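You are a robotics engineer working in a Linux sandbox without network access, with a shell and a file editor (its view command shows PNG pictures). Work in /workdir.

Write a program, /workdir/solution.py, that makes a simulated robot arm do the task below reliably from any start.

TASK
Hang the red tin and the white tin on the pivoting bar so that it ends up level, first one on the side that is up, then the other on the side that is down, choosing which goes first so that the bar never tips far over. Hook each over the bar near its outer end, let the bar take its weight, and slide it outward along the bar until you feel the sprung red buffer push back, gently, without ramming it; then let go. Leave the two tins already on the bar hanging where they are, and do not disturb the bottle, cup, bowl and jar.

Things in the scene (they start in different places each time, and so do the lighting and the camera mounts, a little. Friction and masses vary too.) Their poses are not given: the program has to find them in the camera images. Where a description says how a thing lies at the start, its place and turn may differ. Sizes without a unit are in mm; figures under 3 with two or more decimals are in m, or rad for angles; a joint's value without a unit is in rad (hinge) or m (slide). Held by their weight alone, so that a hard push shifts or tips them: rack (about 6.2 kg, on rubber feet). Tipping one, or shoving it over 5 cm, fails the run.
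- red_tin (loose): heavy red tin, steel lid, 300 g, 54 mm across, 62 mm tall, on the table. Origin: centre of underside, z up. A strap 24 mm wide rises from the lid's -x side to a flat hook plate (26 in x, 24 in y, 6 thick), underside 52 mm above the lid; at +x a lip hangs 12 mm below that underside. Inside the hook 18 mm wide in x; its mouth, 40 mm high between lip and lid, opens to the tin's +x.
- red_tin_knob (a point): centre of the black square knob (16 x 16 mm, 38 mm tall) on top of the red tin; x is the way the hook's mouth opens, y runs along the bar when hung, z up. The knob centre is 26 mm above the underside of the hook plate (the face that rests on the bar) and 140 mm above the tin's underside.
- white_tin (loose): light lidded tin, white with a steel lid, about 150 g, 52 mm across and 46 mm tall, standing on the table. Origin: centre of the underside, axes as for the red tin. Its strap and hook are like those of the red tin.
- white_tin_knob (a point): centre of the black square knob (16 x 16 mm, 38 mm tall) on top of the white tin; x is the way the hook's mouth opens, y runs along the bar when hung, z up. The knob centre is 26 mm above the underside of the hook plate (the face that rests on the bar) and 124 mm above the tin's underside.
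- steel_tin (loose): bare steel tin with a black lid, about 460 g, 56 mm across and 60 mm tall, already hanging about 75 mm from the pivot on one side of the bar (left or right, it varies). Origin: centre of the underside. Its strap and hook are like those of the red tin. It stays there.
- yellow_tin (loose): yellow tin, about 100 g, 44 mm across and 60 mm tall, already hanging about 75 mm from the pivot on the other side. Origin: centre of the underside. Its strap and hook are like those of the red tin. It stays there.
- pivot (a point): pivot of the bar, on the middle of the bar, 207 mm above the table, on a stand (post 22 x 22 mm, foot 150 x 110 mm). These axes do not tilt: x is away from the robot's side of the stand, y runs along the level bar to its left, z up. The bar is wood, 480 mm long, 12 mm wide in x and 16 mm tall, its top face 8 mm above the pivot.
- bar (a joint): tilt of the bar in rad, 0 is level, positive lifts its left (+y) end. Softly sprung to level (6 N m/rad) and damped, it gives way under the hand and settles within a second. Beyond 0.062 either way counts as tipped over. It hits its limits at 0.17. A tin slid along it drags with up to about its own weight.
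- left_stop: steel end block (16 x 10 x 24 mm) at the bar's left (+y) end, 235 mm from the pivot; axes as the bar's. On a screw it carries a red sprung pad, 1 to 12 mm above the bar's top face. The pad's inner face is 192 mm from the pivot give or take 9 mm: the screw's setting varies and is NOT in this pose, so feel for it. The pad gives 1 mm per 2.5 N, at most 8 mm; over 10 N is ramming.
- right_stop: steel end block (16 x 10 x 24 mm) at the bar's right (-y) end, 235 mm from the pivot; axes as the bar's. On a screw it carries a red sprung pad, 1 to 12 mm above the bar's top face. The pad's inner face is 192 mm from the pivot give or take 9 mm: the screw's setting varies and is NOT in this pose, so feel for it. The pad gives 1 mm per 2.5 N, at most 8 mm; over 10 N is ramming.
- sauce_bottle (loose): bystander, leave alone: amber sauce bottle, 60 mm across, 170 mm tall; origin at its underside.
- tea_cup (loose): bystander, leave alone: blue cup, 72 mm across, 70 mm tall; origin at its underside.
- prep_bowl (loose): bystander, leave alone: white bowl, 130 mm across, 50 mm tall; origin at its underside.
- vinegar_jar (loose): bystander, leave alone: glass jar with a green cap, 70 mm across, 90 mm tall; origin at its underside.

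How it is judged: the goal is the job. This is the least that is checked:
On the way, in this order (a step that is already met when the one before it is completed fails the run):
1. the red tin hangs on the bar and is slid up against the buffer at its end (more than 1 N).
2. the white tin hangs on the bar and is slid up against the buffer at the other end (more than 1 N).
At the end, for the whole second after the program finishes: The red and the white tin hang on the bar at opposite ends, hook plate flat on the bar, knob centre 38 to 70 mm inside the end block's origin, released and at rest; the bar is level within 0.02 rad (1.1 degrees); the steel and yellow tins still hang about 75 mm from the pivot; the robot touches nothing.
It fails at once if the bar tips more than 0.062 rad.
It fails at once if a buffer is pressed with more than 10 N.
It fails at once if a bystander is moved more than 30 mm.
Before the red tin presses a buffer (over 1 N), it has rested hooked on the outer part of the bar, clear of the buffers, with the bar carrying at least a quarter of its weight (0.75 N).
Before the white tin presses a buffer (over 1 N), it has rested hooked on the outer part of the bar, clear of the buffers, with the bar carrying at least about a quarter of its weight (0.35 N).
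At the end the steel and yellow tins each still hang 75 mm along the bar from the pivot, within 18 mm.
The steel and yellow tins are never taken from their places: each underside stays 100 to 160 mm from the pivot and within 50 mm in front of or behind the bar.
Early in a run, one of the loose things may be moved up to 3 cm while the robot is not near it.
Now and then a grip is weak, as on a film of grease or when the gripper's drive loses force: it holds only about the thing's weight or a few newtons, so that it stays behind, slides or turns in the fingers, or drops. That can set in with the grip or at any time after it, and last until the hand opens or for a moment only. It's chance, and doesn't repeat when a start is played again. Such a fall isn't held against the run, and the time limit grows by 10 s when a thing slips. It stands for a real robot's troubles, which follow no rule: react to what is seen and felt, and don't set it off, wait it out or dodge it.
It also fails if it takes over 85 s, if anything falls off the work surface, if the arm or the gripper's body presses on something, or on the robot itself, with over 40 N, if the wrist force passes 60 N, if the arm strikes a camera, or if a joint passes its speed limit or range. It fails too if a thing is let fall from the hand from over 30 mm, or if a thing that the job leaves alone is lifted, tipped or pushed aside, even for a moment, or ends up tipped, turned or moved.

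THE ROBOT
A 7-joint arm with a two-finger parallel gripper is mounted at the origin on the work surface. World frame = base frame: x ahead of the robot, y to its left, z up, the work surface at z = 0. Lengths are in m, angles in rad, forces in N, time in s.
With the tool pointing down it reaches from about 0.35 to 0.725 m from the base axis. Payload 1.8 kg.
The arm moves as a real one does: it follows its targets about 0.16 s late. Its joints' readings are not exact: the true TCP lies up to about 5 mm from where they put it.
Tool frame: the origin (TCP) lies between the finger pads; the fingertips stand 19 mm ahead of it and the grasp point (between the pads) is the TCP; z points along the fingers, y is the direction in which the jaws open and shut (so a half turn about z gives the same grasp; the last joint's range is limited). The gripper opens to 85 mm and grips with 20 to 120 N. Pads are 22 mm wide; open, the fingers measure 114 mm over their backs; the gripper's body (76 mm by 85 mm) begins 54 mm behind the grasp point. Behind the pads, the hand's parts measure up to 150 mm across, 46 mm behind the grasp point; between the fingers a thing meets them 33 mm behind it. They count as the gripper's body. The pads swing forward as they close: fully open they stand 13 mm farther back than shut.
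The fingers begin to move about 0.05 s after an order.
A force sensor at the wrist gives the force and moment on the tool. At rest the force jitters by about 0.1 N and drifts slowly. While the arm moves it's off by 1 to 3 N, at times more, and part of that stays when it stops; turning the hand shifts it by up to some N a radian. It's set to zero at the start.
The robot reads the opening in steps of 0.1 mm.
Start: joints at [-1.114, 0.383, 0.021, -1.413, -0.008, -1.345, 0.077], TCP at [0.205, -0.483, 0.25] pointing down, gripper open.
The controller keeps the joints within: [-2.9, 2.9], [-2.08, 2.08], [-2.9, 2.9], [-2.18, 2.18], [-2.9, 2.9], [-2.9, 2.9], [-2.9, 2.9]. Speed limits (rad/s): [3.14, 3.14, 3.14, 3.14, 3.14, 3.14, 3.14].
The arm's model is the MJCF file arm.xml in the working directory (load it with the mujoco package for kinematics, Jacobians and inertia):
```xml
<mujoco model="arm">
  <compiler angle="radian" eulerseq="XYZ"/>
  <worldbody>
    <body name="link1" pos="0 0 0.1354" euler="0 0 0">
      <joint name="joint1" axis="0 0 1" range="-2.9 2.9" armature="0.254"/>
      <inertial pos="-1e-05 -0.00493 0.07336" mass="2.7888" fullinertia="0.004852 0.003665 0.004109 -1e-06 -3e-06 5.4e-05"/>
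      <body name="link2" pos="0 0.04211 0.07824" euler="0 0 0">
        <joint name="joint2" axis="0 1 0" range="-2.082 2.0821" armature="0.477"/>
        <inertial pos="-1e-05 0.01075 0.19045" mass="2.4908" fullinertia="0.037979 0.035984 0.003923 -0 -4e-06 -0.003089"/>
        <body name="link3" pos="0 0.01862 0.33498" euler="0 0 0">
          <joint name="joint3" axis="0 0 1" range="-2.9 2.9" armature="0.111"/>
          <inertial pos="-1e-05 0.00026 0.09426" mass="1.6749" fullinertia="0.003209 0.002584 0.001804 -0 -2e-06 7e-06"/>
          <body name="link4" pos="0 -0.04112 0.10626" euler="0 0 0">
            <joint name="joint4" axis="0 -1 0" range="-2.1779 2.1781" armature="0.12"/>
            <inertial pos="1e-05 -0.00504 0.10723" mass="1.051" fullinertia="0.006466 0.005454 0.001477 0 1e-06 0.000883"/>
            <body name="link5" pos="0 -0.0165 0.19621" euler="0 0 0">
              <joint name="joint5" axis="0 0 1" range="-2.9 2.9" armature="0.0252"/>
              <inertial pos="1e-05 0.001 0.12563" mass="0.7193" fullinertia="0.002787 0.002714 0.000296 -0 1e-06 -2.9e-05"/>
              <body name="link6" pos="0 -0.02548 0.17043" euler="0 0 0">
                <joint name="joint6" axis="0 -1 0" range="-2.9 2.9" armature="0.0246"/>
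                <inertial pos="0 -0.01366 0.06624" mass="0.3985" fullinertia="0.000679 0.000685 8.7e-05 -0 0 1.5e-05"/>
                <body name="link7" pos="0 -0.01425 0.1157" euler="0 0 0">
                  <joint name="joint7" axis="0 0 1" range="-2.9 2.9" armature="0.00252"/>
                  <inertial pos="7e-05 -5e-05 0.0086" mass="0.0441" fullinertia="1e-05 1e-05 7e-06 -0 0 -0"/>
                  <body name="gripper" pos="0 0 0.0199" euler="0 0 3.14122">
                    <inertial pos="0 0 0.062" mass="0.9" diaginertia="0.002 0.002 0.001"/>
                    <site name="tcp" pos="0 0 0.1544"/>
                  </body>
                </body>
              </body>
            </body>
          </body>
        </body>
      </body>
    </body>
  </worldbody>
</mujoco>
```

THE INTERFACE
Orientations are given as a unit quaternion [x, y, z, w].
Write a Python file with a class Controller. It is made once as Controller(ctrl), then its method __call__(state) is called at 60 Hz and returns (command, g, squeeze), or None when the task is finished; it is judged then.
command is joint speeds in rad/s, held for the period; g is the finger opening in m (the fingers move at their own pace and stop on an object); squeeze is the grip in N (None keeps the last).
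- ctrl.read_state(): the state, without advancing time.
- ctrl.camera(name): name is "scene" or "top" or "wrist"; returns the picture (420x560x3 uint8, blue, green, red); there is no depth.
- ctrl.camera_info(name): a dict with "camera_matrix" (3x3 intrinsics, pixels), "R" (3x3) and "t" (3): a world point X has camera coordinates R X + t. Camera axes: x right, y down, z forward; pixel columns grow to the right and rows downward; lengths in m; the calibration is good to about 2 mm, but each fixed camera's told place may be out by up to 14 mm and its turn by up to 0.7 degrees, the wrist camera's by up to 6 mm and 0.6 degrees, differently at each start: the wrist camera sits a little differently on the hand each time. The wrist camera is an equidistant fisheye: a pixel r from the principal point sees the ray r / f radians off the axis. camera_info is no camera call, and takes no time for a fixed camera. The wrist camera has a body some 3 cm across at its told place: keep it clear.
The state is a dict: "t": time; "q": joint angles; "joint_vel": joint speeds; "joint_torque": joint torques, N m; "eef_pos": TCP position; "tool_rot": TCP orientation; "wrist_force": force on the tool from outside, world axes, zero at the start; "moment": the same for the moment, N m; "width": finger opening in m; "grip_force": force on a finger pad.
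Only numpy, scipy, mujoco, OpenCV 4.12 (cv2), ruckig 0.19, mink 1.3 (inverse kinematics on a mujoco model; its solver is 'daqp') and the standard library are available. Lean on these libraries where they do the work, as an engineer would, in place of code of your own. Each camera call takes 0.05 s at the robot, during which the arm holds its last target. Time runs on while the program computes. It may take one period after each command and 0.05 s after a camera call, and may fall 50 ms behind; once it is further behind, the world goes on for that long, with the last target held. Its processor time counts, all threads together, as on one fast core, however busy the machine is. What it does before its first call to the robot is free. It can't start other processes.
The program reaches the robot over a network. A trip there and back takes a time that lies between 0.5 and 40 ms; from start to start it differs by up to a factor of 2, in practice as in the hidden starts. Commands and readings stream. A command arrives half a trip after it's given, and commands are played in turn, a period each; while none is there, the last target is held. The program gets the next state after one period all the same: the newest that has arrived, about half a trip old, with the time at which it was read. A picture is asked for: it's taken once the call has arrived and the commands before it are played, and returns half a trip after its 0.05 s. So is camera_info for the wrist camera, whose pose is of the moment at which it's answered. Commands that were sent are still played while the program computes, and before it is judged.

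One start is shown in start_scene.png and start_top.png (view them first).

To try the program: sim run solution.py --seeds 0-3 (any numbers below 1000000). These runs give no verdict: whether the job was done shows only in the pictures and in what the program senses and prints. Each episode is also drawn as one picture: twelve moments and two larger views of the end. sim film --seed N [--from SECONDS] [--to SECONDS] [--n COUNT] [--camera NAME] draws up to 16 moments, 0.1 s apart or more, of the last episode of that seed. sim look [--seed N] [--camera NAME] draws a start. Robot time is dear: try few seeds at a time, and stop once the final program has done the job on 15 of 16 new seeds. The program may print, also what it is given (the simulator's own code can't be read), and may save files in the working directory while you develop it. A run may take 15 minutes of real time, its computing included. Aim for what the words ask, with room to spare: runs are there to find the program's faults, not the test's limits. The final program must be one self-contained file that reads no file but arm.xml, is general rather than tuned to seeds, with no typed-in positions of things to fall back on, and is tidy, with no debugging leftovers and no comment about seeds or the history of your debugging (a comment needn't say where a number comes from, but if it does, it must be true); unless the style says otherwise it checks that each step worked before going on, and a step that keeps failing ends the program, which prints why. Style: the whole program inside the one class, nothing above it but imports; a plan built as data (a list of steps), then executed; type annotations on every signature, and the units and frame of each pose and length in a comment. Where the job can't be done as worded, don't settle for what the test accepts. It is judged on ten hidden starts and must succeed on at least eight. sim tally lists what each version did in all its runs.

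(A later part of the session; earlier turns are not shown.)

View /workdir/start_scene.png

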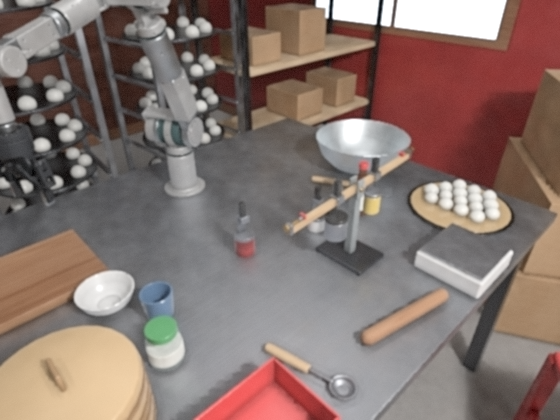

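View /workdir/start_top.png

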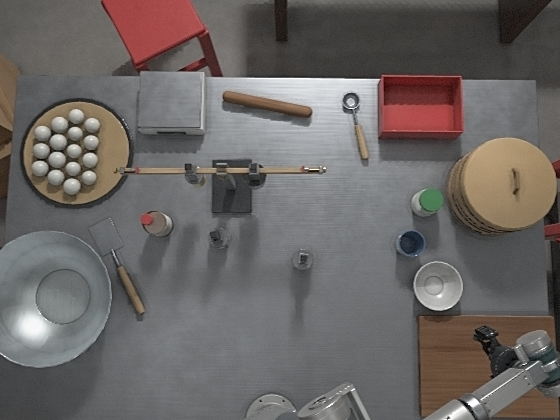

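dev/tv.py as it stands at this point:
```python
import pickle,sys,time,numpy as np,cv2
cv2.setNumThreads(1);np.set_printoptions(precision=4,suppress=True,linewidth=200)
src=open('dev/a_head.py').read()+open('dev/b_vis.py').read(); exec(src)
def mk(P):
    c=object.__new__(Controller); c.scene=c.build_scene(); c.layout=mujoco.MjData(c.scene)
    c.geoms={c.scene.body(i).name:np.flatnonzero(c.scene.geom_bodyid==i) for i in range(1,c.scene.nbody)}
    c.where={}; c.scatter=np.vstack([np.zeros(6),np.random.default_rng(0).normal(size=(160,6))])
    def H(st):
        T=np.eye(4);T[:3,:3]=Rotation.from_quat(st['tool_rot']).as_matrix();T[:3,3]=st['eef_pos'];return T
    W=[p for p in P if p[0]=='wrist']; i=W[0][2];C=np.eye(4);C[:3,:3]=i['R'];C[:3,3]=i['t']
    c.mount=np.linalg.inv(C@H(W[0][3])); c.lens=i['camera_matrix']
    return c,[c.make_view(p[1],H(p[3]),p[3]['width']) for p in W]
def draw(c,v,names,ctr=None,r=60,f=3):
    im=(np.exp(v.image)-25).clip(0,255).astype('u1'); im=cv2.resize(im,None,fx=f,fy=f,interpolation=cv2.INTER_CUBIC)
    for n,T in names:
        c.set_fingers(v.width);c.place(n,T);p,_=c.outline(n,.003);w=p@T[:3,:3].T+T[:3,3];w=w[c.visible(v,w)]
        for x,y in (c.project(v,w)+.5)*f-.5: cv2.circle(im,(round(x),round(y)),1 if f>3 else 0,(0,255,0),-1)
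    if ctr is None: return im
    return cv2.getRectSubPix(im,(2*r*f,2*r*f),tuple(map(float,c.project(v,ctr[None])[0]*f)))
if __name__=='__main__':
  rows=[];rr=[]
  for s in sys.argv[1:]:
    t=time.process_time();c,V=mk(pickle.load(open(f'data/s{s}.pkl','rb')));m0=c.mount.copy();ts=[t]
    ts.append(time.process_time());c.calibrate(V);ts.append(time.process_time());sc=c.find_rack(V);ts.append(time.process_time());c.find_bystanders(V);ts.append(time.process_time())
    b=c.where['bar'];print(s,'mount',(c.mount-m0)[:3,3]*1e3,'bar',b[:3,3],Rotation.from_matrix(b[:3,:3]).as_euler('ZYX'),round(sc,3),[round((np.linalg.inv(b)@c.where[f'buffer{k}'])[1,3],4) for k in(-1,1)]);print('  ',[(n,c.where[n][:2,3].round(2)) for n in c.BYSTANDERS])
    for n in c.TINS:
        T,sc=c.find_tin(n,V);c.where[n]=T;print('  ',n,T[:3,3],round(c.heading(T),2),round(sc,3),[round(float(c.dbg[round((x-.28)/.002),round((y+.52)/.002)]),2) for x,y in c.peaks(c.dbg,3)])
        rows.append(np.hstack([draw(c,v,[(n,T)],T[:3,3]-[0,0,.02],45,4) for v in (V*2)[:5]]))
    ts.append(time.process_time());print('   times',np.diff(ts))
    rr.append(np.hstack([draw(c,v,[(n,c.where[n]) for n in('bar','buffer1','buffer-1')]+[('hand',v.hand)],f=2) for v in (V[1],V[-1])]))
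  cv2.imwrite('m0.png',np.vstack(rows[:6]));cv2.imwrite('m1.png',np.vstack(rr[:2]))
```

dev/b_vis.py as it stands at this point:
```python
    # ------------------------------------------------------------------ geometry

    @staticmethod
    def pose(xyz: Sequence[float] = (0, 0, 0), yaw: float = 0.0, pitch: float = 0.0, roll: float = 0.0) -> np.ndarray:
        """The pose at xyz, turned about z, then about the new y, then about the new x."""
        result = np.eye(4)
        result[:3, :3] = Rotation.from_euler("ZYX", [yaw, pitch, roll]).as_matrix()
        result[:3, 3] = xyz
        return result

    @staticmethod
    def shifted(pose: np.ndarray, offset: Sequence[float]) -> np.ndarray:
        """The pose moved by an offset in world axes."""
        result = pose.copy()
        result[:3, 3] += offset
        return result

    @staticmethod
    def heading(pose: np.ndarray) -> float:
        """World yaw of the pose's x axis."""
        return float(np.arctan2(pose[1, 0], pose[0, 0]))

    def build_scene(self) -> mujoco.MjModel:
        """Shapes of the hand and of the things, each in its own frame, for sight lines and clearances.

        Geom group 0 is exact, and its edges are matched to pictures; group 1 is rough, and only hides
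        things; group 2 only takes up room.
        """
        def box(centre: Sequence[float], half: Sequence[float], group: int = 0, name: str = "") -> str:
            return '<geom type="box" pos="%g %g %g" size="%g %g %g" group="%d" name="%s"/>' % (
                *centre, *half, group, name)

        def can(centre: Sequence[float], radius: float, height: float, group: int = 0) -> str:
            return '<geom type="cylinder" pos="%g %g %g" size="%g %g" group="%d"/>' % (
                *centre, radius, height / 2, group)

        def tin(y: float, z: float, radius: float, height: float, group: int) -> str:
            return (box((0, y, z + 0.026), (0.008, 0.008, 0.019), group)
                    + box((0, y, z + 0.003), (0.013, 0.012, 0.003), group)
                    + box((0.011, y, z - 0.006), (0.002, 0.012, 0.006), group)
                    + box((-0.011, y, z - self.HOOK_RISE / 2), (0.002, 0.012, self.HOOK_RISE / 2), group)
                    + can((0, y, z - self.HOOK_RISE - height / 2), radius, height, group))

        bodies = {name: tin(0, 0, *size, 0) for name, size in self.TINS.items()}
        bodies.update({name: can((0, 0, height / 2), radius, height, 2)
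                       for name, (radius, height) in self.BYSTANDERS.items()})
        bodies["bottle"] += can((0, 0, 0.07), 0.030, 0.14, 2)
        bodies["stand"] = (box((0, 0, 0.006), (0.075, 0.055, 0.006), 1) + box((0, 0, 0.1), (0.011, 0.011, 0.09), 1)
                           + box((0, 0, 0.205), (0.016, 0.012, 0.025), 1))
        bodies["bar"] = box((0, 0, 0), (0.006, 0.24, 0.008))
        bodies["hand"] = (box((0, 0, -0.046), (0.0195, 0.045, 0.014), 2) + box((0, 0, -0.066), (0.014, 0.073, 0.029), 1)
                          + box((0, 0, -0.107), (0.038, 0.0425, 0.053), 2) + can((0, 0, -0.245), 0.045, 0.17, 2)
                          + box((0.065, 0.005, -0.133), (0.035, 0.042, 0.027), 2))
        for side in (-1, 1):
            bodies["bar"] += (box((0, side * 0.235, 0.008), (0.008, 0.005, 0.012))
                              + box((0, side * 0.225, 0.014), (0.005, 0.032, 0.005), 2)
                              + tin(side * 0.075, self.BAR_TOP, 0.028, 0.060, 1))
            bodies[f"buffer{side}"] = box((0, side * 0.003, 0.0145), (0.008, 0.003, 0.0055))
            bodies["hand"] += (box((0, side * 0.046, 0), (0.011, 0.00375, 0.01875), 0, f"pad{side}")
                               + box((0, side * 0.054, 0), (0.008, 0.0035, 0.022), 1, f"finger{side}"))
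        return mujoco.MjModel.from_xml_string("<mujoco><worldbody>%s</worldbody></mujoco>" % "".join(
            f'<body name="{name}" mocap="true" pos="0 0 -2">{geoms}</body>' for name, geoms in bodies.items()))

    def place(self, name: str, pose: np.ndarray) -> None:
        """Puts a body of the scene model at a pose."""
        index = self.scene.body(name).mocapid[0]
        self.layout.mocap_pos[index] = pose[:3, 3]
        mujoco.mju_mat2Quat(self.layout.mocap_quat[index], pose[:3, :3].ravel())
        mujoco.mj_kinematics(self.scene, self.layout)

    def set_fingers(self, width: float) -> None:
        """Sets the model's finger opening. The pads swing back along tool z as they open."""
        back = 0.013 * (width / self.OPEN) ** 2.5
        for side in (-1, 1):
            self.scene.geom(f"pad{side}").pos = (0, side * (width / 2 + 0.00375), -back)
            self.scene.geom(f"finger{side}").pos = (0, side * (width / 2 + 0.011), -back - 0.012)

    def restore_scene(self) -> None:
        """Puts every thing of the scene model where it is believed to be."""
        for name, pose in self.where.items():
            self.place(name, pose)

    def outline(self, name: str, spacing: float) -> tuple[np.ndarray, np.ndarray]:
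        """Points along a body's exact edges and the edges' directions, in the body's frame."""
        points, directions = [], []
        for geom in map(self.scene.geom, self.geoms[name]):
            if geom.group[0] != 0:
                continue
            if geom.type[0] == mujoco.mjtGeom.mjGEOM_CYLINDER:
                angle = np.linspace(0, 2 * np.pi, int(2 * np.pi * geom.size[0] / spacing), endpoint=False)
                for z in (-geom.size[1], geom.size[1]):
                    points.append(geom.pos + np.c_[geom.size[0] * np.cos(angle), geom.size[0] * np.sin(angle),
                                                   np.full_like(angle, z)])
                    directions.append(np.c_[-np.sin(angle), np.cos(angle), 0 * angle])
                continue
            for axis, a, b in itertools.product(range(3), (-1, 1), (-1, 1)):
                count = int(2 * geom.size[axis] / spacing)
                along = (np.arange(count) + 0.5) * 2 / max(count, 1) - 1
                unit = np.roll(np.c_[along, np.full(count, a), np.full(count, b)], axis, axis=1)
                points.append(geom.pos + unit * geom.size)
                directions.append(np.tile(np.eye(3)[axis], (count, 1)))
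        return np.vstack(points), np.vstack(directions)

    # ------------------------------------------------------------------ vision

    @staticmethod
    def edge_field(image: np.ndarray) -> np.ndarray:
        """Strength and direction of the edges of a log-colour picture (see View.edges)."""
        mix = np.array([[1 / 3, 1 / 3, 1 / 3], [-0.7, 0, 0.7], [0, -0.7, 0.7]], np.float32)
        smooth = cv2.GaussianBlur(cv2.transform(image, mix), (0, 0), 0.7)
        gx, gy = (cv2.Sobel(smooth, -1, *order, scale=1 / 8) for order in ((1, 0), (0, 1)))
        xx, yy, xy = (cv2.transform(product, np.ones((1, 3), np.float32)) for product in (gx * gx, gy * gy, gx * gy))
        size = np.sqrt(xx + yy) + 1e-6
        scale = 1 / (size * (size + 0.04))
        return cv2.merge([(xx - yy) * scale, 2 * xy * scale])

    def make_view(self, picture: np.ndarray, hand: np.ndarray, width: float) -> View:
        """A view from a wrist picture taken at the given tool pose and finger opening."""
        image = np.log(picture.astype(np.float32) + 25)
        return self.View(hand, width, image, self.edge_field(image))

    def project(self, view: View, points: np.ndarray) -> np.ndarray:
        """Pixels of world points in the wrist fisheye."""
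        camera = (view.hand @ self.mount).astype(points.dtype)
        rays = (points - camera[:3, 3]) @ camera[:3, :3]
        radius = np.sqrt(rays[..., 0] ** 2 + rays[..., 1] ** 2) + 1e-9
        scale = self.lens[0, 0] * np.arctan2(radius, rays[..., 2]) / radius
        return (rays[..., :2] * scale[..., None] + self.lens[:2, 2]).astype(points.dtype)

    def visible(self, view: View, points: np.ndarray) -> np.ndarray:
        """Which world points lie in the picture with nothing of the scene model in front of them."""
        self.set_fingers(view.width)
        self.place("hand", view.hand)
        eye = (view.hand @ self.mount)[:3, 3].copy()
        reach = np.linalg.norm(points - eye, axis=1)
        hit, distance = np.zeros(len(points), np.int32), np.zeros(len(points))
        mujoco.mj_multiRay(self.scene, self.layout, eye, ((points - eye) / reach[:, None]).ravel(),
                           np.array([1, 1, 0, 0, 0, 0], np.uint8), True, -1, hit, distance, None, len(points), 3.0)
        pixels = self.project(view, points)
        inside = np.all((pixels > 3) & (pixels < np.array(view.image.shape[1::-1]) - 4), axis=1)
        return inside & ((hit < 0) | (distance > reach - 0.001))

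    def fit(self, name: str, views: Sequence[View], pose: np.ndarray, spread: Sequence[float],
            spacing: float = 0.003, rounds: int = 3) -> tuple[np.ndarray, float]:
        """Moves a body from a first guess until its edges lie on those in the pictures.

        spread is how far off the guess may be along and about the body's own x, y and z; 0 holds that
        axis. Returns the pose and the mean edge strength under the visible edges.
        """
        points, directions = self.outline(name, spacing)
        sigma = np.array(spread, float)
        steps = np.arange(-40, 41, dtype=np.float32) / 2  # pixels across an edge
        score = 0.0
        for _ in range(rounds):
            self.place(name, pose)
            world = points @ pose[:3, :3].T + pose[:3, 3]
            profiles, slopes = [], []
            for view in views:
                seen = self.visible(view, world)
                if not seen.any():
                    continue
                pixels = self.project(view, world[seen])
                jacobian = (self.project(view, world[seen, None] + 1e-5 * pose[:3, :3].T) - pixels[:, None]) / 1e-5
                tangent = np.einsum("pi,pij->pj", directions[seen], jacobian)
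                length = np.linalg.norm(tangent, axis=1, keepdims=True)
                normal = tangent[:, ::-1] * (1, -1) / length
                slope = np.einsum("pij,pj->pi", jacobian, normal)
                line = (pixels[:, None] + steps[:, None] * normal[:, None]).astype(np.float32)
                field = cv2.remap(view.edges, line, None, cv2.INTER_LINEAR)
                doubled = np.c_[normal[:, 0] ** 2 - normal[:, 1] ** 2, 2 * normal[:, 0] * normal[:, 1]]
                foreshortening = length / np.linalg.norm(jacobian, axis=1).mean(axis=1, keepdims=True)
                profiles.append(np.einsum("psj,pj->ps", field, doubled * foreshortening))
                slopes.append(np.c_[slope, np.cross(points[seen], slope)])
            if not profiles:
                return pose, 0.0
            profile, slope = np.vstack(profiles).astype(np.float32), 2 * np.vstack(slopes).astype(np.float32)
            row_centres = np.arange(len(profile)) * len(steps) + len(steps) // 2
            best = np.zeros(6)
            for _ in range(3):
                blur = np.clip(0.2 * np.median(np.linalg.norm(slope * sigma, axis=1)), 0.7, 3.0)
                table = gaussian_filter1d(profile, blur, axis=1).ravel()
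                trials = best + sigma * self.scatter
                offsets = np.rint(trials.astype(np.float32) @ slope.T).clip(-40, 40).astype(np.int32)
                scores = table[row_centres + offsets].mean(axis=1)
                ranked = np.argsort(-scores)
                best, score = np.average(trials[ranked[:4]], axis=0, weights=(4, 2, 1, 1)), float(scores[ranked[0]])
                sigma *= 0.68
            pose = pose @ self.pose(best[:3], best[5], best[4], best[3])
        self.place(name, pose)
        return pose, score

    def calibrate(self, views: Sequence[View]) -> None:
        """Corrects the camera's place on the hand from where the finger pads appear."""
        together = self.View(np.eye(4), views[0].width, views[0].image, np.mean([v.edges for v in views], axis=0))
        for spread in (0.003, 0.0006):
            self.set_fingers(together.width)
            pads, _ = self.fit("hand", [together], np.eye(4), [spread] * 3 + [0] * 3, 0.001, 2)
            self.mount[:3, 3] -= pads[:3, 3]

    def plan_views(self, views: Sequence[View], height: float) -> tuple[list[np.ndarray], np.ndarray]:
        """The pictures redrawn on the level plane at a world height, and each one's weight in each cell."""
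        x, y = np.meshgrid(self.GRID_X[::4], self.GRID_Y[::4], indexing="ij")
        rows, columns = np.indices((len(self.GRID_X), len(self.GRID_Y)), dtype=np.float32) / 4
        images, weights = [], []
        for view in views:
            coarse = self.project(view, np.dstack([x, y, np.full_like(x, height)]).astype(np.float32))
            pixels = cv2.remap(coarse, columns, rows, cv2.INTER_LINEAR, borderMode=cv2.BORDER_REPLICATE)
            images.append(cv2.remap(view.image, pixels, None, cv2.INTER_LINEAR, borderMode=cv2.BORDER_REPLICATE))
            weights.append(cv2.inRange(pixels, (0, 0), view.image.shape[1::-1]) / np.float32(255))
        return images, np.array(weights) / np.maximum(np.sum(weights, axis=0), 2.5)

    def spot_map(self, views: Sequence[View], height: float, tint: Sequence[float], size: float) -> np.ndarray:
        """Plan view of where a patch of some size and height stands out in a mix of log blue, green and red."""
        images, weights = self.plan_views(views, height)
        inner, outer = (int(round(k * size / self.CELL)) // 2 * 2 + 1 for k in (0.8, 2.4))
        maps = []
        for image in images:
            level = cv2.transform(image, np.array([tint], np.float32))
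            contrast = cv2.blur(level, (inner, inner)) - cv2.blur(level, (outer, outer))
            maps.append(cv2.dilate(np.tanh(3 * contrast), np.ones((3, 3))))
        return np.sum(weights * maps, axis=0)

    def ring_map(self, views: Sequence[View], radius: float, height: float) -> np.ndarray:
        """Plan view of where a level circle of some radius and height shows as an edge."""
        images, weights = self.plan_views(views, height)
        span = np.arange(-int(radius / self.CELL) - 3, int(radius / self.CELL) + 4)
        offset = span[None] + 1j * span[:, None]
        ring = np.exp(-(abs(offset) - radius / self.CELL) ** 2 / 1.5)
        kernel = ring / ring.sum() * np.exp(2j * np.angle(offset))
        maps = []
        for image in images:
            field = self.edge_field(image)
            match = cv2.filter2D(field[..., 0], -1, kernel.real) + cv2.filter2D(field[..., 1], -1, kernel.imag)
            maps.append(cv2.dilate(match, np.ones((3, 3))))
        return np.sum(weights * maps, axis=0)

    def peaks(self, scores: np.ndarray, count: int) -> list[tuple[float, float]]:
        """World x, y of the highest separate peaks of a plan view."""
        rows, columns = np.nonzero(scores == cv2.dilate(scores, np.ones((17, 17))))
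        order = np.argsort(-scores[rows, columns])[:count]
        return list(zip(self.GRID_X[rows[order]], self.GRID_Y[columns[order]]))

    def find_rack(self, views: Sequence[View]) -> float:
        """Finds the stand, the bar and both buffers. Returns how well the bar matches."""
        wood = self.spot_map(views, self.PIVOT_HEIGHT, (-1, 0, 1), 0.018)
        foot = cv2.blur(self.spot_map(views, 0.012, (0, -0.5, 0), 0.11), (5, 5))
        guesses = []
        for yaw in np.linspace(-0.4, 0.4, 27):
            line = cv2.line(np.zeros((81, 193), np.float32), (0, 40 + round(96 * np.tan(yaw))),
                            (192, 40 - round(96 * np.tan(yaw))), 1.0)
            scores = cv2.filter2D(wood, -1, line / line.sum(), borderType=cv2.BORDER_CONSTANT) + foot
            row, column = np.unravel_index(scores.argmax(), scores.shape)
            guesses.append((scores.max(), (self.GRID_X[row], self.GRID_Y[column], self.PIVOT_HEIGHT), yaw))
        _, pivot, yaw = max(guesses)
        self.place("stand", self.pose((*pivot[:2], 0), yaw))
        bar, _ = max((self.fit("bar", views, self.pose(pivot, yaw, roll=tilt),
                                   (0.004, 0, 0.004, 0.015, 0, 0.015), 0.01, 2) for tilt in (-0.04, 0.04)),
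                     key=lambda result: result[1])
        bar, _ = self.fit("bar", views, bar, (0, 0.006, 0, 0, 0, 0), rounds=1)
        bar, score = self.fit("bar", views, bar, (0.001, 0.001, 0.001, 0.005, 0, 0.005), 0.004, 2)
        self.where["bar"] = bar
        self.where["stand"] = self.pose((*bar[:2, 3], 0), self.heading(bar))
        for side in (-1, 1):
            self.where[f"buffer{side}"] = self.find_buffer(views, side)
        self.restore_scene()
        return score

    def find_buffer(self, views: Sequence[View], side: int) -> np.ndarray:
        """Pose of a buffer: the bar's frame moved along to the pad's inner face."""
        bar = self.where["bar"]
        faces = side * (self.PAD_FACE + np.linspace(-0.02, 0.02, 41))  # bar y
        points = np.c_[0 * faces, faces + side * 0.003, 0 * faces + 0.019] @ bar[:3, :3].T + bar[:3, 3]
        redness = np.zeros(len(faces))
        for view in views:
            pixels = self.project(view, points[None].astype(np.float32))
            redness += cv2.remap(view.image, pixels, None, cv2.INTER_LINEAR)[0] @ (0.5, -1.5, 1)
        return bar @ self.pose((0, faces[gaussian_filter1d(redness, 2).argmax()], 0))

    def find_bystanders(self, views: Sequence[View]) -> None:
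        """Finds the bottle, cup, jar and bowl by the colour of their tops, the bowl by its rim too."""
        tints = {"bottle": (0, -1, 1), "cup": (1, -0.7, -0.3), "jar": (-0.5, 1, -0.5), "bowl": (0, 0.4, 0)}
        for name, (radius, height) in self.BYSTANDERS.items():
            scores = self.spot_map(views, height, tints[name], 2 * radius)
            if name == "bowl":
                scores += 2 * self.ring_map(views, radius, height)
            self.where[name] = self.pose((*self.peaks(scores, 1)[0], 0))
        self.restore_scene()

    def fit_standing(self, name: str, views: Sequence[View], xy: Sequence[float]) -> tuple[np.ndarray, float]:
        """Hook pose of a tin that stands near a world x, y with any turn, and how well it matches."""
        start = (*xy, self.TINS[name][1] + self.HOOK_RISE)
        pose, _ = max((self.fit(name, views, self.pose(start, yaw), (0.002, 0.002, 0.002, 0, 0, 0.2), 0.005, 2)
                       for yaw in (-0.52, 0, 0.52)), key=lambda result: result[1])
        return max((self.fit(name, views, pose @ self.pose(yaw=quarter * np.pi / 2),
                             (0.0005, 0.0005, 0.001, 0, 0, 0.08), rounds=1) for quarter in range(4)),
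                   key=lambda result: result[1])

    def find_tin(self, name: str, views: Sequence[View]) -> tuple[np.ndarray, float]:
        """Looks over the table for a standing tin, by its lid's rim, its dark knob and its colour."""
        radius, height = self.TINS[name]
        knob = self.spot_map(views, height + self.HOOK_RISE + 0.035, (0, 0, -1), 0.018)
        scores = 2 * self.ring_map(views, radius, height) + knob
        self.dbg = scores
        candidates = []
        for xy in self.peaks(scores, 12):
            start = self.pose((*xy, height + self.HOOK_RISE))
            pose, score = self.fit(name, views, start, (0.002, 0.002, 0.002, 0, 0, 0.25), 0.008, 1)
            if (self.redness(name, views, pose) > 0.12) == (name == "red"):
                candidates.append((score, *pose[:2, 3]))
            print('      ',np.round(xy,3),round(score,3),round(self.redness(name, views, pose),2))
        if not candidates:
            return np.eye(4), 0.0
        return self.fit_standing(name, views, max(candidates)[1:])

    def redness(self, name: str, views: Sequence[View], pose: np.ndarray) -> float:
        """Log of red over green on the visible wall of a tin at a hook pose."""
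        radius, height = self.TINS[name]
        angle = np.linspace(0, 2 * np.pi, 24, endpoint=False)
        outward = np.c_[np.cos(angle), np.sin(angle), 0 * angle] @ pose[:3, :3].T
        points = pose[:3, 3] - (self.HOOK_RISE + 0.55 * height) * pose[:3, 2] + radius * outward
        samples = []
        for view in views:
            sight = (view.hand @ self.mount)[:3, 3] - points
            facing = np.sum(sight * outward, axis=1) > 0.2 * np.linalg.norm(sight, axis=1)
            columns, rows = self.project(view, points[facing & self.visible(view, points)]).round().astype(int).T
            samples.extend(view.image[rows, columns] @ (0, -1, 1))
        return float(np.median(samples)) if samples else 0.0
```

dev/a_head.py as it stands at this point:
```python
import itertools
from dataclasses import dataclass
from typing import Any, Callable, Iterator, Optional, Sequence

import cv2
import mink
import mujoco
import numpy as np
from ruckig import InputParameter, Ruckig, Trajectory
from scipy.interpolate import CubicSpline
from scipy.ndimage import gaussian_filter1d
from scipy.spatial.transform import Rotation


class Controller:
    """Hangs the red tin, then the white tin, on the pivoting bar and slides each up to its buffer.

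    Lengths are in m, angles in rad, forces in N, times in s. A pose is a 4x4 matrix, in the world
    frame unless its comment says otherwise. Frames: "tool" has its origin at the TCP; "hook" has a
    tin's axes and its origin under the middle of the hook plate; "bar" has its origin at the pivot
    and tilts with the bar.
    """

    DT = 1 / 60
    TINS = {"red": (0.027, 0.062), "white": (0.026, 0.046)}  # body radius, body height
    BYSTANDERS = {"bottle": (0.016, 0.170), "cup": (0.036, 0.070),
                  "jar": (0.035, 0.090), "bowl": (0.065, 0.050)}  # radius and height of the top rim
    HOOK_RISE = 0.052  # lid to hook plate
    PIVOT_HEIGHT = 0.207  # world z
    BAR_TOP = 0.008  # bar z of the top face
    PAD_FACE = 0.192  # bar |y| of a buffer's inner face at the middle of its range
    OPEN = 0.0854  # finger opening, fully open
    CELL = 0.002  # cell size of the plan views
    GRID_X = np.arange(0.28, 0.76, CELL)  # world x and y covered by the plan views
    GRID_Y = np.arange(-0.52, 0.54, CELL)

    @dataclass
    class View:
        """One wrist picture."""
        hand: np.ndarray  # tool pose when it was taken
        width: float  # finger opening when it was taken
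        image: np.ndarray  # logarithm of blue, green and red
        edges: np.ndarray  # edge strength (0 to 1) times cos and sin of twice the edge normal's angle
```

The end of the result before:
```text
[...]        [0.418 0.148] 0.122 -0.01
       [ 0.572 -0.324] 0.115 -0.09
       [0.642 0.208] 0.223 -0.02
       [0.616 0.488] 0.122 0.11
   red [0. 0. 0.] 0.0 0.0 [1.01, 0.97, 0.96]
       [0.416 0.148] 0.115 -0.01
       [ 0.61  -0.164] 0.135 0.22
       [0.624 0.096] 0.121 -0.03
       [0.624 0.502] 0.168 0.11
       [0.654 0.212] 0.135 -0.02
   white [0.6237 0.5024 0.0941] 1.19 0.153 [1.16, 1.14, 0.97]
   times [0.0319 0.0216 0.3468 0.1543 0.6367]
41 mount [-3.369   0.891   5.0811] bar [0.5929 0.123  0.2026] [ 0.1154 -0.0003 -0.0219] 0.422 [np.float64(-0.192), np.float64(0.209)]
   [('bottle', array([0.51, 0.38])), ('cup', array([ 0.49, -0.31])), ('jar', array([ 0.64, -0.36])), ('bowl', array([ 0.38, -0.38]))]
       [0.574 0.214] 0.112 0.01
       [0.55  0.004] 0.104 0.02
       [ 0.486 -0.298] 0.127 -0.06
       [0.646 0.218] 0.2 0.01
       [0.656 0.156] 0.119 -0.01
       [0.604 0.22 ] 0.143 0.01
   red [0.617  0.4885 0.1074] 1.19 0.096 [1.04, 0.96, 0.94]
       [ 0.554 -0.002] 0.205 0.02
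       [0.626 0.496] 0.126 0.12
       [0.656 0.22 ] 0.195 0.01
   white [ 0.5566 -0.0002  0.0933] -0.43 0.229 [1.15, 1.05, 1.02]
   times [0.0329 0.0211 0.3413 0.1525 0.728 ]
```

```bash
cd /workdir; cat > dev/tm.py <<'E'
exec(open('dev/tv.py').read().split("if __name__")[0])
R=[];F=[]
for s,n in [(4,'red'),(11,'white'),(27,'red'),(41,'red'),(39,'white'),(21,'white')]:
    c,V=mk(pickle.load(open(f'data/s{s}.pkl','rb')));c.calibrate(V);r,h=c.TINS[n]
    k=c.spot_map(V,h+.087,(0,0,-1),.018);g=c.ring_map(V,r,h)
    o=np.mean(c.plan_views(V,h+.087)[0],axis=0);o=(np.exp(o)-25)
    R.append(np.hstack([o[::-1,::-1]]+[np.dstack([m[::-1,::-1]*255]*3) for m in (k,2*g)]).clip(0,255).astype('u1'))
    F.append(draw(c,V[1],[('hand',V[1].hand)],f=3)[780:1110,280:1150])
cv2.imwrite('m0.png',np.vstack(R));cv2.imwrite('m1.png',np.vstack([np.hstack(F[i:i+2]) for i in(0,2,4)]))
E
python dev/tm.py
```

View /workdir/m0.png

View /workdir/m1.png

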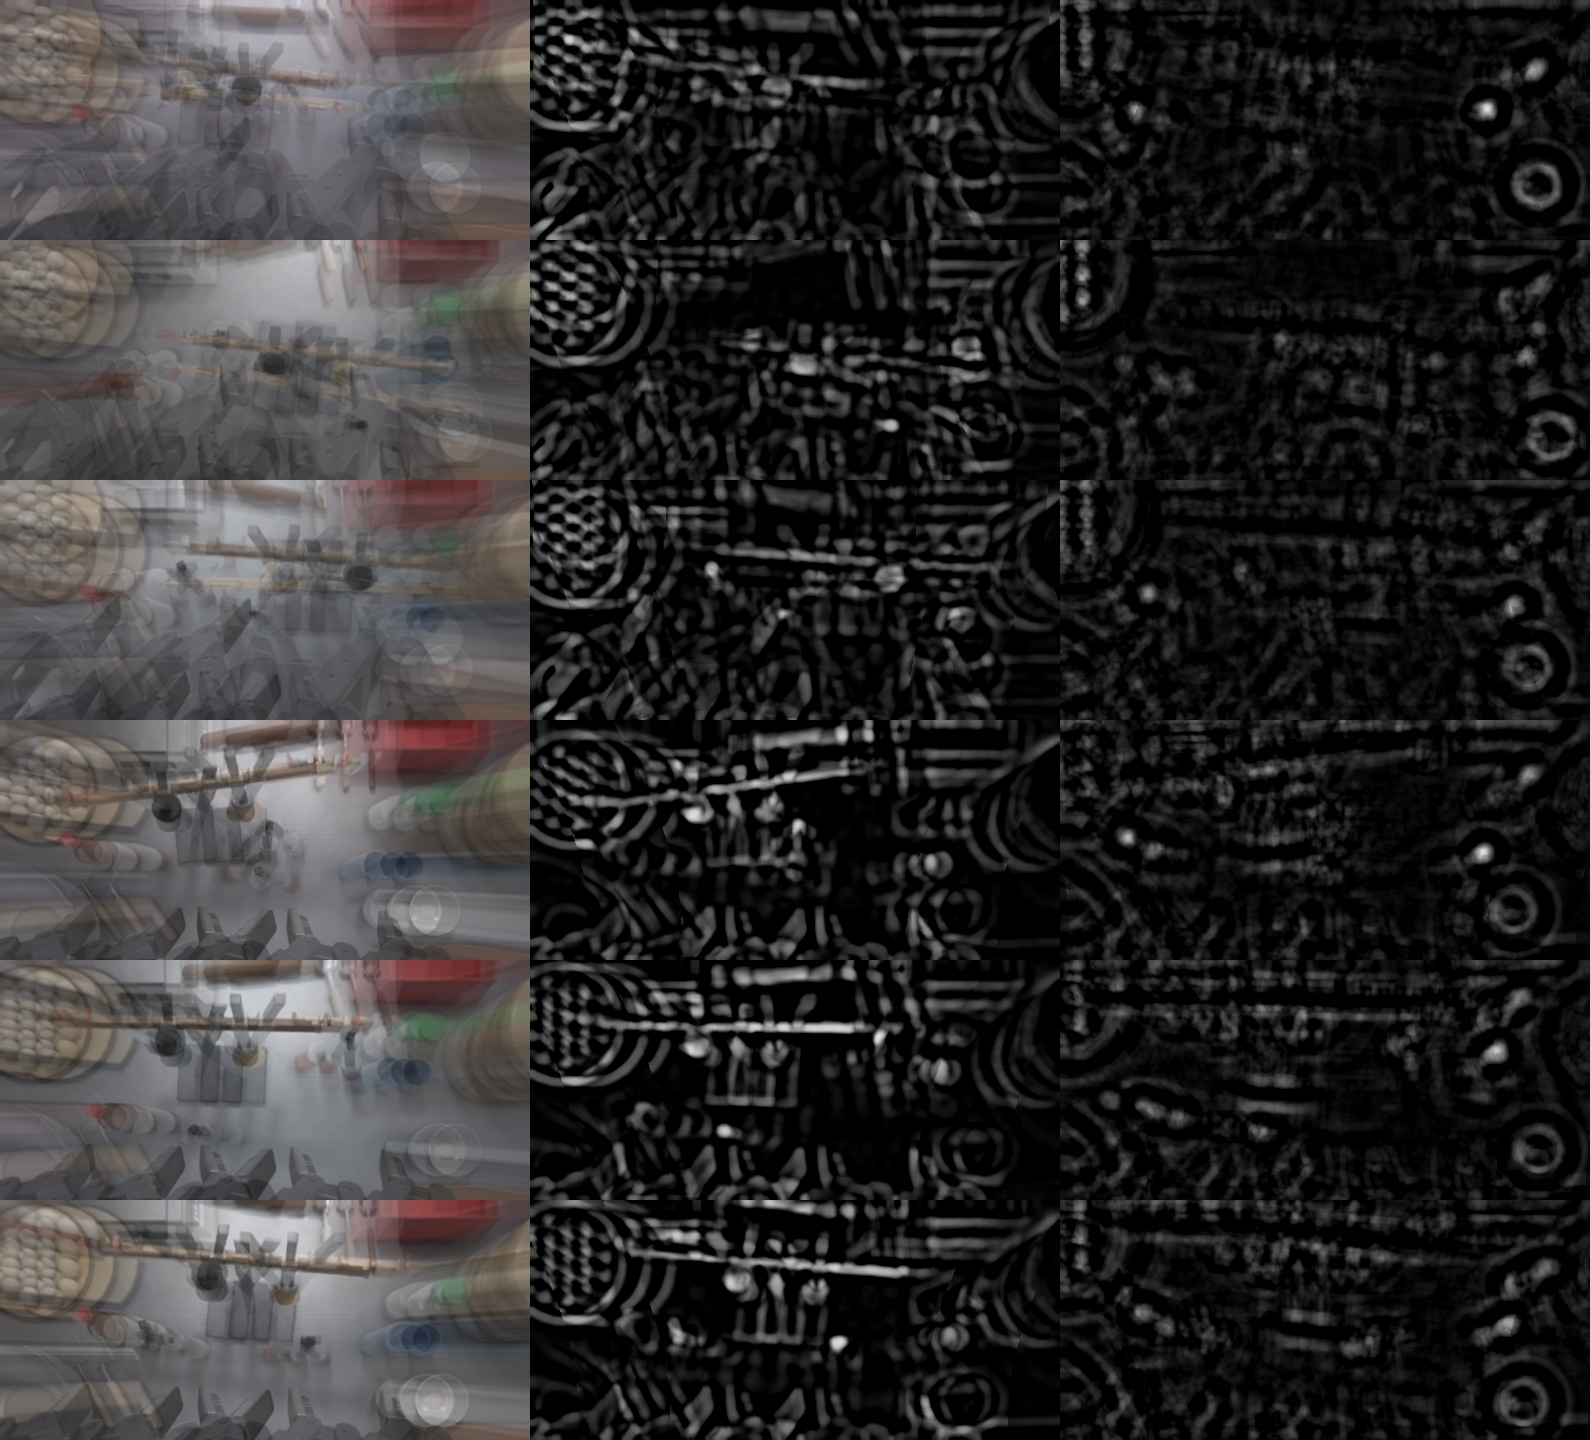

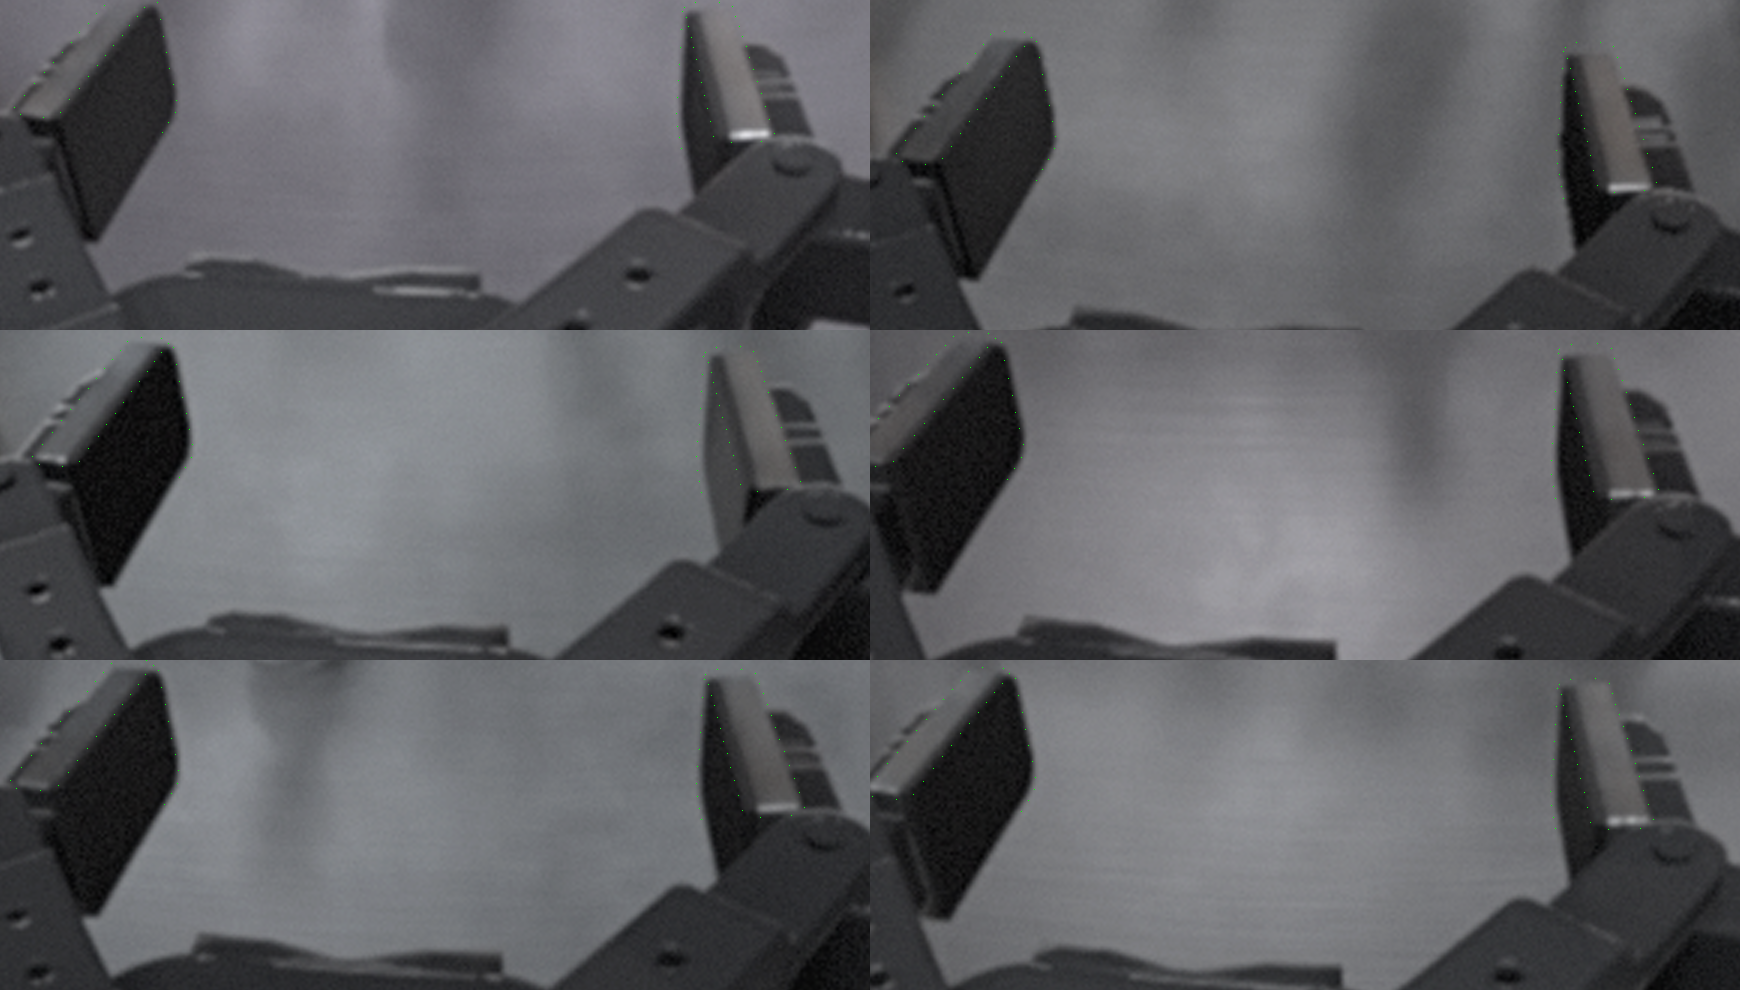

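```bash
cd /workdir; python - <<'E'
s=open('dev/b_vis.py').read()
def rep(a,b):
    global s
    assert s.count(a)==1,a
    s=s.replace(a,b)
rep('''        things; group 2 only takes up room.''','''        things; group 2 is oversize, and group 3 holds the camera: these only take up room.''')
rep('''box((0, 0, -0.066), (0.014, 0.073, 0.029), 1)''','''box((0, 0, -0.066), (0.014, 0.073, 0.029), 2)''')
rep('''(0.035, 0.042, 0.027), 2))''','''(0.035, 0.042, 0.027), 3)
                          + box((0, 0, -0.078), (0.0195, 0.065, 0.017), 1))''')
a=s.index("    def visible(");b=s.index("    def fit(")
s=s[:a]+'''    def cast(self, view: View, rays: np.ndarray, last_group: int) -> np.ndarray:
        """Distance from the camera to the scene model along unit rays in world axes; inf if nothing is hit."""
        self.set_fingers(view.width)
        self.place("hand", view.hand)
        hit, distance = np.zeros(len(rays), np.int32), np.zeros(len(rays))
        mujoco.mj_multiRay(self.scene, self.layout, (view.hand @ self.mount)[:3, 3].copy(), rays.ravel(),
                           (np.arange(6) <= last_group).astype(np.uint8), True, -1, hit, distance, None, len(rays), 3.0)
        return np.where(hit < 0, np.inf, distance)

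    def visible(self, view: View, points: np.ndarray) -> np.ndarray:
        """Which world points lie in the picture with nothing of the scene model in front of them."""
        sight = points - (view.hand @ self.mount)[:3, 3]
        reach = np.linalg.norm(sight, axis=1)
        pixels = self.project(view, points)
        inside = np.all((pixels > 3) & (pixels < np.array(view.image.shape[1::-1]) - 4), axis=1)
        return inside & (self.cast(view, sight / reach[:, None], 1) > reach - 0.001)

    def mask_known(self, views: Sequence[View]) -> None:
        """Marks in each view the pixels that show nothing now standing in the scene model."""
        size = views[0].image.shape[1::-1]
        columns, rows = np.meshgrid(np.arange(1.5, size[0], 4), np.arange(1.5, size[1], 4))
        offset = (np.c_[columns.ravel(), rows.ravel()] - self.lens[:2, 2]) / self.lens[0, 0]
        angle = np.linalg.norm(offset, axis=1, keepdims=True)
        rays = np.c_[offset * np.sinc(angle / np.pi), np.cos(angle)]  # camera axes
        for view in views:
            distance = self.cast(view, rays @ (view.hand @ self.mount)[:3, :3].T, 2).reshape(rows.shape)
            view.unknown = cv2.erode(cv2.resize(np.isinf(distance).astype(np.float32), size), np.ones((7, 7)))

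'''+s[b:]
a=s.index("    def plan_views(");b=s.index("    def peaks(")
s=s[:a]+'''    def plan_views(self, views: Sequence[View], height: float) -> Iterator[tuple[np.ndarray, np.ndarray]]:
        """Each picture and its mask, redrawn on the level plane at a world height."""
        x, y = np.meshgrid(self.GRID_X[::4], self.GRID_Y[::4], indexing="ij")
        rows, columns = np.indices((len(self.GRID_X), len(self.GRID_Y)), dtype=np.float32) / 4
        for view in views:
            coarse = self.project(view, np.dstack([x, y, np.full_like(x, height)]).astype(np.float32))
            pixels = cv2.remap(coarse, columns, rows, cv2.INTER_LINEAR, borderMode=cv2.BORDER_REPLICATE)
            yield (cv2.remap(view.image, pixels, None, cv2.INTER_LINEAR, borderMode=cv2.BORDER_REPLICATE),
                   cv2.remap(view.unknown, pixels, None, cv2.INTER_NEAREST))

    def spot_map(self, views: Sequence[View], height: float, tint: Sequence[float], size: float) -> np.ndarray:
        """Plan view of where a patch of some size and height stands out in a mix of log blue, green and red."""
        inner, outer = ((round(k * size / self.CELL) // 2 * 2 + 1,) * 2 for k in (0.8, 2.4))
        total, weight = 0.0, 1.0
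        for image, mask in self.plan_views(views, height):
            level = cv2.transform(image, np.array([tint], np.float32)) * mask
            seen = cv2.blur(mask, inner)
            contrast = cv2.blur(level, inner) - seen * cv2.blur(level, outer) / (cv2.blur(mask, outer) + 1e-3)
            total, weight = total + cv2.dilate(np.tanh(3 * contrast), np.ones((3, 3))), weight + seen
        return total / weight

    def ring_map(self, views: Sequence[View], radius: float, height: float) -> np.ndarray:
        """Plan view of where a level circle of some radius and height shows as an edge."""
        span = np.arange(-int(radius / self.CELL) - 3, int(radius / self.CELL) + 4)
        offset = span[None] + 1j * span[:, None]
        ring = np.exp(-(abs(offset) - radius / self.CELL) ** 2 / 1.5)
        kernel = ring / ring.sum() * np.exp(2j * np.angle(offset))
        total, weight = 0.0, 1.0
        for image, mask in self.plan_views(views, height):
            field = self.edge_field(image) * mask[..., None]
            match = cv2.filter2D(field[..., 0], -1, kernel.real) + cv2.filter2D(field[..., 1], -1, kernel.imag)
            total, weight = total + cv2.dilate(match, np.ones((3, 3))), weight + cv2.blur(mask, ring.shape)
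        return total / weight

'''+s[b:]
rep('''        wood = self''','''        self.mask_known(views)
        wood = self''')
rep('''        knob = self.spot_map(views, height + self.HOOK_RISE + 0.035, (0, 0, -1), 0.018)
        scores = 2 * self.ring_map(views, radius, height) + knob
''','''        self.place(name, self.PARKED)
        self.mask_known(views)
        knob = self.spot_map(views, height + self.HOOK_RISE + 0.04, (0, 0, -1), 0.018)
        scores = (3 * self.ring_map(views, radius, height) + knob) * (abs(self.GRID_Y) < self.TIN_SEARCH)
''')
rep("self.peaks(scores, 12)","self.peaks(scores, 6)")
rep('''        bar, _ = max((self.fit("bar", views, self.pose(pivot, yaw, roll=tilt),
                                   (0.004, 0, 0.004, 0.015, 0, 0.015), 0.01, 2) for tilt in (-0.04, 0.04)),
                     key=lambda result: result[1])
''','''        yellow = self.spot_map(views, 0.13, (-1, 0.5, 0.5), 0.04)
        cells = [(self.pose(pivot, yaw) @ (0, side * 0.075, 0, 1))[:2] for side in (-1, 1)]
        right, left = (yellow[abs(self.GRID_X - x) < 0.02][:, abs(self.GRID_Y - y) < 0.02].mean() for x, y in cells)
        print('    yellow',right,left)
        guess = self.pose(pivot, yaw, roll=0.04 * np.sign(left - right))  # the yellow tin is the lighter one
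        bar, _ = self.fit("bar", views, guess, (0.004, 0, 0.004, 0.01, 0, 0.015), 0.01)
''')
open('dev/b_vis.py','w').write(s)
s=open('dev/a_head.py').read()
rep('''
    @dataclass
    class View''','''    TIN_SEARCH = 0.38  # world |y| within which loose tins are looked for
    PARKED = np.array([[1, 0, 0, 0], [0, 1, 0, 0], [0, 0, 1, -2], [0, 0, 0, 1.0]])  # pose of things not yet found

    @dataclass
    class View''')
rep('''normal's angle
''','''normal's angle
        unknown: Optional[np.ndarray] = None  # 1 for pixels that the scene model does not account for
''')
open('dev/a_head.py','w').write(s)
E
OMP_NUM_THREADS=1 python dev/tv.py 11 4 30 15 18 27 21 39 41 | awk '/^      /{ if ($(NF-1)<0.1) next } {print}'
```

```text
    yellow 0.16530775 -0.0010603764
11 mount [ 4.4273 -1.0525 -0.3204] bar [ 0.5015 -0.0786  0.2077] [-0.1253 -0.0001 -0.0426] 0.407 [np.float64(-0.193), np.float64(0.196)]
   [('bottle', array([0.47, 0.31])), ('cup', array([ 0.49, -0.37])), ('jar', array([ 0.64, -0.38])), ('bowl', array([ 0.37, -0.44]))]
       [0.558 0.09 ] 0.241 0.22
       [ 0.392 -0.17 ] 0.107 0.0
   red [0.5581 0.092  0.1128] 0.14 0.235 [1.43, 1.08, 0.99]
       [ 0.386 -0.178] 0.167 0.0
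   white [ 0.3902 -0.1813  0.1004] 0.42 0.219 [1.2, 0.72, 0.66]
   times [0.0613 0.0231 0.4508 0.2602 0.9562]
    yellow 0.02571907 0.16316052
4 mount [-0.4381  0.498  -4.0491] bar [0.5862 0.117  0.2079] [-0.1076 -0.0006  0.0432] 0.418 [np.float64(-0.196), np.float64(0.192)]
   [('bottle', array([0.53, 0.37])), ('cup', array([ 0.54, -0.31])), ('jar', array([ 0.61, -0.39])), ('bowl', array([ 0.39, -0.43]))]
       [0.442 0.064] 0.104 0.14
       [ 0.598 -0.032] 0.12 0.02
   red [0.4448 0.0717 0.1146] -1.32 0.127 [0.74, 0.6, 0.57]
       [ 0.596 -0.03 ] 0.16 0.02
   white [ 0.6011 -0.0351  0.0985] 0.3 0.204 [1.06, 0.6, 0.54]
   times [0.0573 0.0264 0.4567 0.2704 0.9822]
    yellow 0.108388044 -0.0006288336
30 mount [ 3.1417 -0.0635 -0.4154] bar [ 0.5603 -0.0107  0.2084] [ 0.0323  0.0001 -0.0377] 0.404 [np.float64(-0.195), np.float64(0.186)]
   [('bottle', array([0.5 , 0.35])), ('cup', array([ 0.5 , -0.32])), ('jar', array([ 0.61, -0.37])), ('bowl', array([ 0.4 , -0.41]))]
       [ 0.59  -0.148] 0.235 0.24
       [0.398 0.18 ] 0.114 0.01
   red [ 0.5923 -0.1494  0.1133] 0.41 0.25 [1.21, 0.96, 0.92]
       [0.402 0.194] 0.23 0.02
   white [0.402  0.1945 0.0982] 0.11 0.207 [1.05, 0.56, 0.54]
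   times [0.0586 0.0247 0.4565 0.2695 0.9806]
    yellow 0.054566436 -0.020509224
15 mount [-1.4517  5.8634  4.9556] bar [0.5337 0.0816 0.2072] [-0.1205  0.0001 -0.0429] 0.387 [np.float64(-0.193), np.float64(0.187)]
   [('bottle', array([0.51, 0.37])), ('cup', array([ 0.55, -0.31])), ('jar', array([ 0.64, -0.37])), ('bowl', array([ 0.38, -0.41]))]
       [ 0.44 -0.08] 0.244 0.18
       [ 0.442 -0.136] 0.11 0.01
   red [ 0.439  -0.0814  0.1108] -0.22 0.239 [1.33, 0.81, 0.7]
       [ 0.444 -0.142] 0.204 0.01
   white [ 0.442  -0.1453  0.0936] -0.18 0.208 [1.12, 0.55, 0.53]
   times [0.0496 0.026  0.4168 0.2129 0.845 ]
    yellow 0.16115293 0.06293789
18 mount [ 2.6449 -0.2153  5.3945] bar [ 0.6629 -0.0401  0.2082] [-0.113  -0.0008 -0.0383] 0.466 [np.float64(-0.192), np.float64(0.198)]
   [('bottle', array([0.58, 0.32])), ('cup', array([ 0.49, -0.35])), ('jar', array([ 0.66, -0.4 ])), ('bowl', array([ 0.37, -0.39]))]
       [0.534 0.078] 0.213 0.17
       [ 0.548 -0.114] 0.101 -0.01
   red [0.5346 0.081  0.1117] -0.06 0.207 [1.09, 0.81, 0.6]
       [ 0.546 -0.122] 0.167 0.0
   white [ 0.5523 -0.1236  0.0944] -0.53 0.223 [1.15, 0.59, 0.57]
   times [0.0501 0.0274 0.4333 0.2291 0.8931]
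    yellow 0.005514753 0.08950155
27 mount [ 0.322  -2.56   -1.2597] bar [ 0.5641 -0.0984  0.2105] [-0.0408 -0.0008  0.0374] 0.397 [np.float64(-0.187), np.float64(0.179)]
   [('bottle', array([0.52, 0.34])), ('cup', array([ 0.49, -0.36])), ('jar', array([ 0.65, -0.39])), ('bowl', array([ 0.38, -0.41]))]
       [0.578 0.176] 0.163 0.24
       [0.49  0.028] 0.111 -0.01
   red [0.5831 0.1743 0.1114] 0.43 0.198 [1.0, 0.66, 0.55]
       [0.492 0.028] 0.205 -0.01
   white [0.4919 0.0312 0.097 ] 0.12 0.191 [0.94, 0.75, 0.57]
   times [0.0438 0.022  0.4013 0.23   0.8684]
    yellow 0.09589396 -0.015306532
21 mount [-0.918   0.5316  1.8876] bar [0.5876 0.0459 0.2079] [-0.1047 -0.0005 -0.0394] 0.481 [np.float64(-0.192), np.float64(0.191)]
   [('bottle', array([0.52, 0.35])), ('cup', array([ 0.5 , -0.34])), ('jar', array([ 0.6, -0.4])), ('bowl', array([ 0.35, -0.39]))]
       [ 0.47  -0.076] 0.25 0.23
       [ 0.472 -0.076] 0.261 0.24
       [ 0.756 -0.298] 0.101 0.06
   red [ 0.4719 -0.0768  0.1137] -1.74 0.246 [1.1, 1.1, 0.83]
       [0.49 0.25] 0.128 0.01
   white [0.4855 0.2457 0.102 ] 0.17 0.133 [0.77, 0.64, 0.62]
   times [0.0285 0.0246 0.3505 0.1497 0.6845]
    yellow 0.06241323 -0.011169348
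39 mount [-1.9068 -1.8214  1.2272] bar [0.5818 0.1224 0.2068] [-0.0437 -0.0005 -0.0365] 0.452 [np.float64(-0.2), np.float64(0.197)]
   [('bottle', array([0.45, 0.32])), ('cup', array([ 0.56, -0.31])), ('jar', array([ 0.65, -0.35])), ('bowl', array([ 0.38, -0.42]))]
       [0.418 0.148] 0.122 0.0
       [ 0.596 -0.16 ] 0.123 0.17
   red [ 0.5943 -0.1627  0.1117] -1.78 0.143 [0.83, 0.78, 0.67]
       [0.416 0.148] 0.117 0.0
   white [0.4183 0.1504 0.098 ] 2.32 0.198 [1.01, 0.68, 0.63]
   times [0.0273 0.0241 0.3627 0.1616 0.6858]
    yellow 0.0996208 -0.014259774
41 mount [-2.9996  1.0364  4.1824] bar [0.5901 0.1311 0.205 ] [ 0.1013 -0.0009 -0.0365] 0.456 [np.float64(-0.2), np.float64(0.201)]
   [('bottle', array([0.52, 0.39])), ('cup', array([ 0.49, -0.31])), ('jar', array([ 0.63, -0.38])), ('bowl', array([ 0.38, -0.38]))]
       [0.55  0.004] 0.109 0.02
   red [0. 0. 0.] 0.0 0.0 [0.79, 0.74, 0.67]
       [ 0.554 -0.002] 0.207 0.02
   white [0.5565 0.0001 0.0949] -2.0 0.233 [0.98, 0.7, 0.69]
   times [0.0295 0.0229 0.3484 0.151  0.581 ]
```

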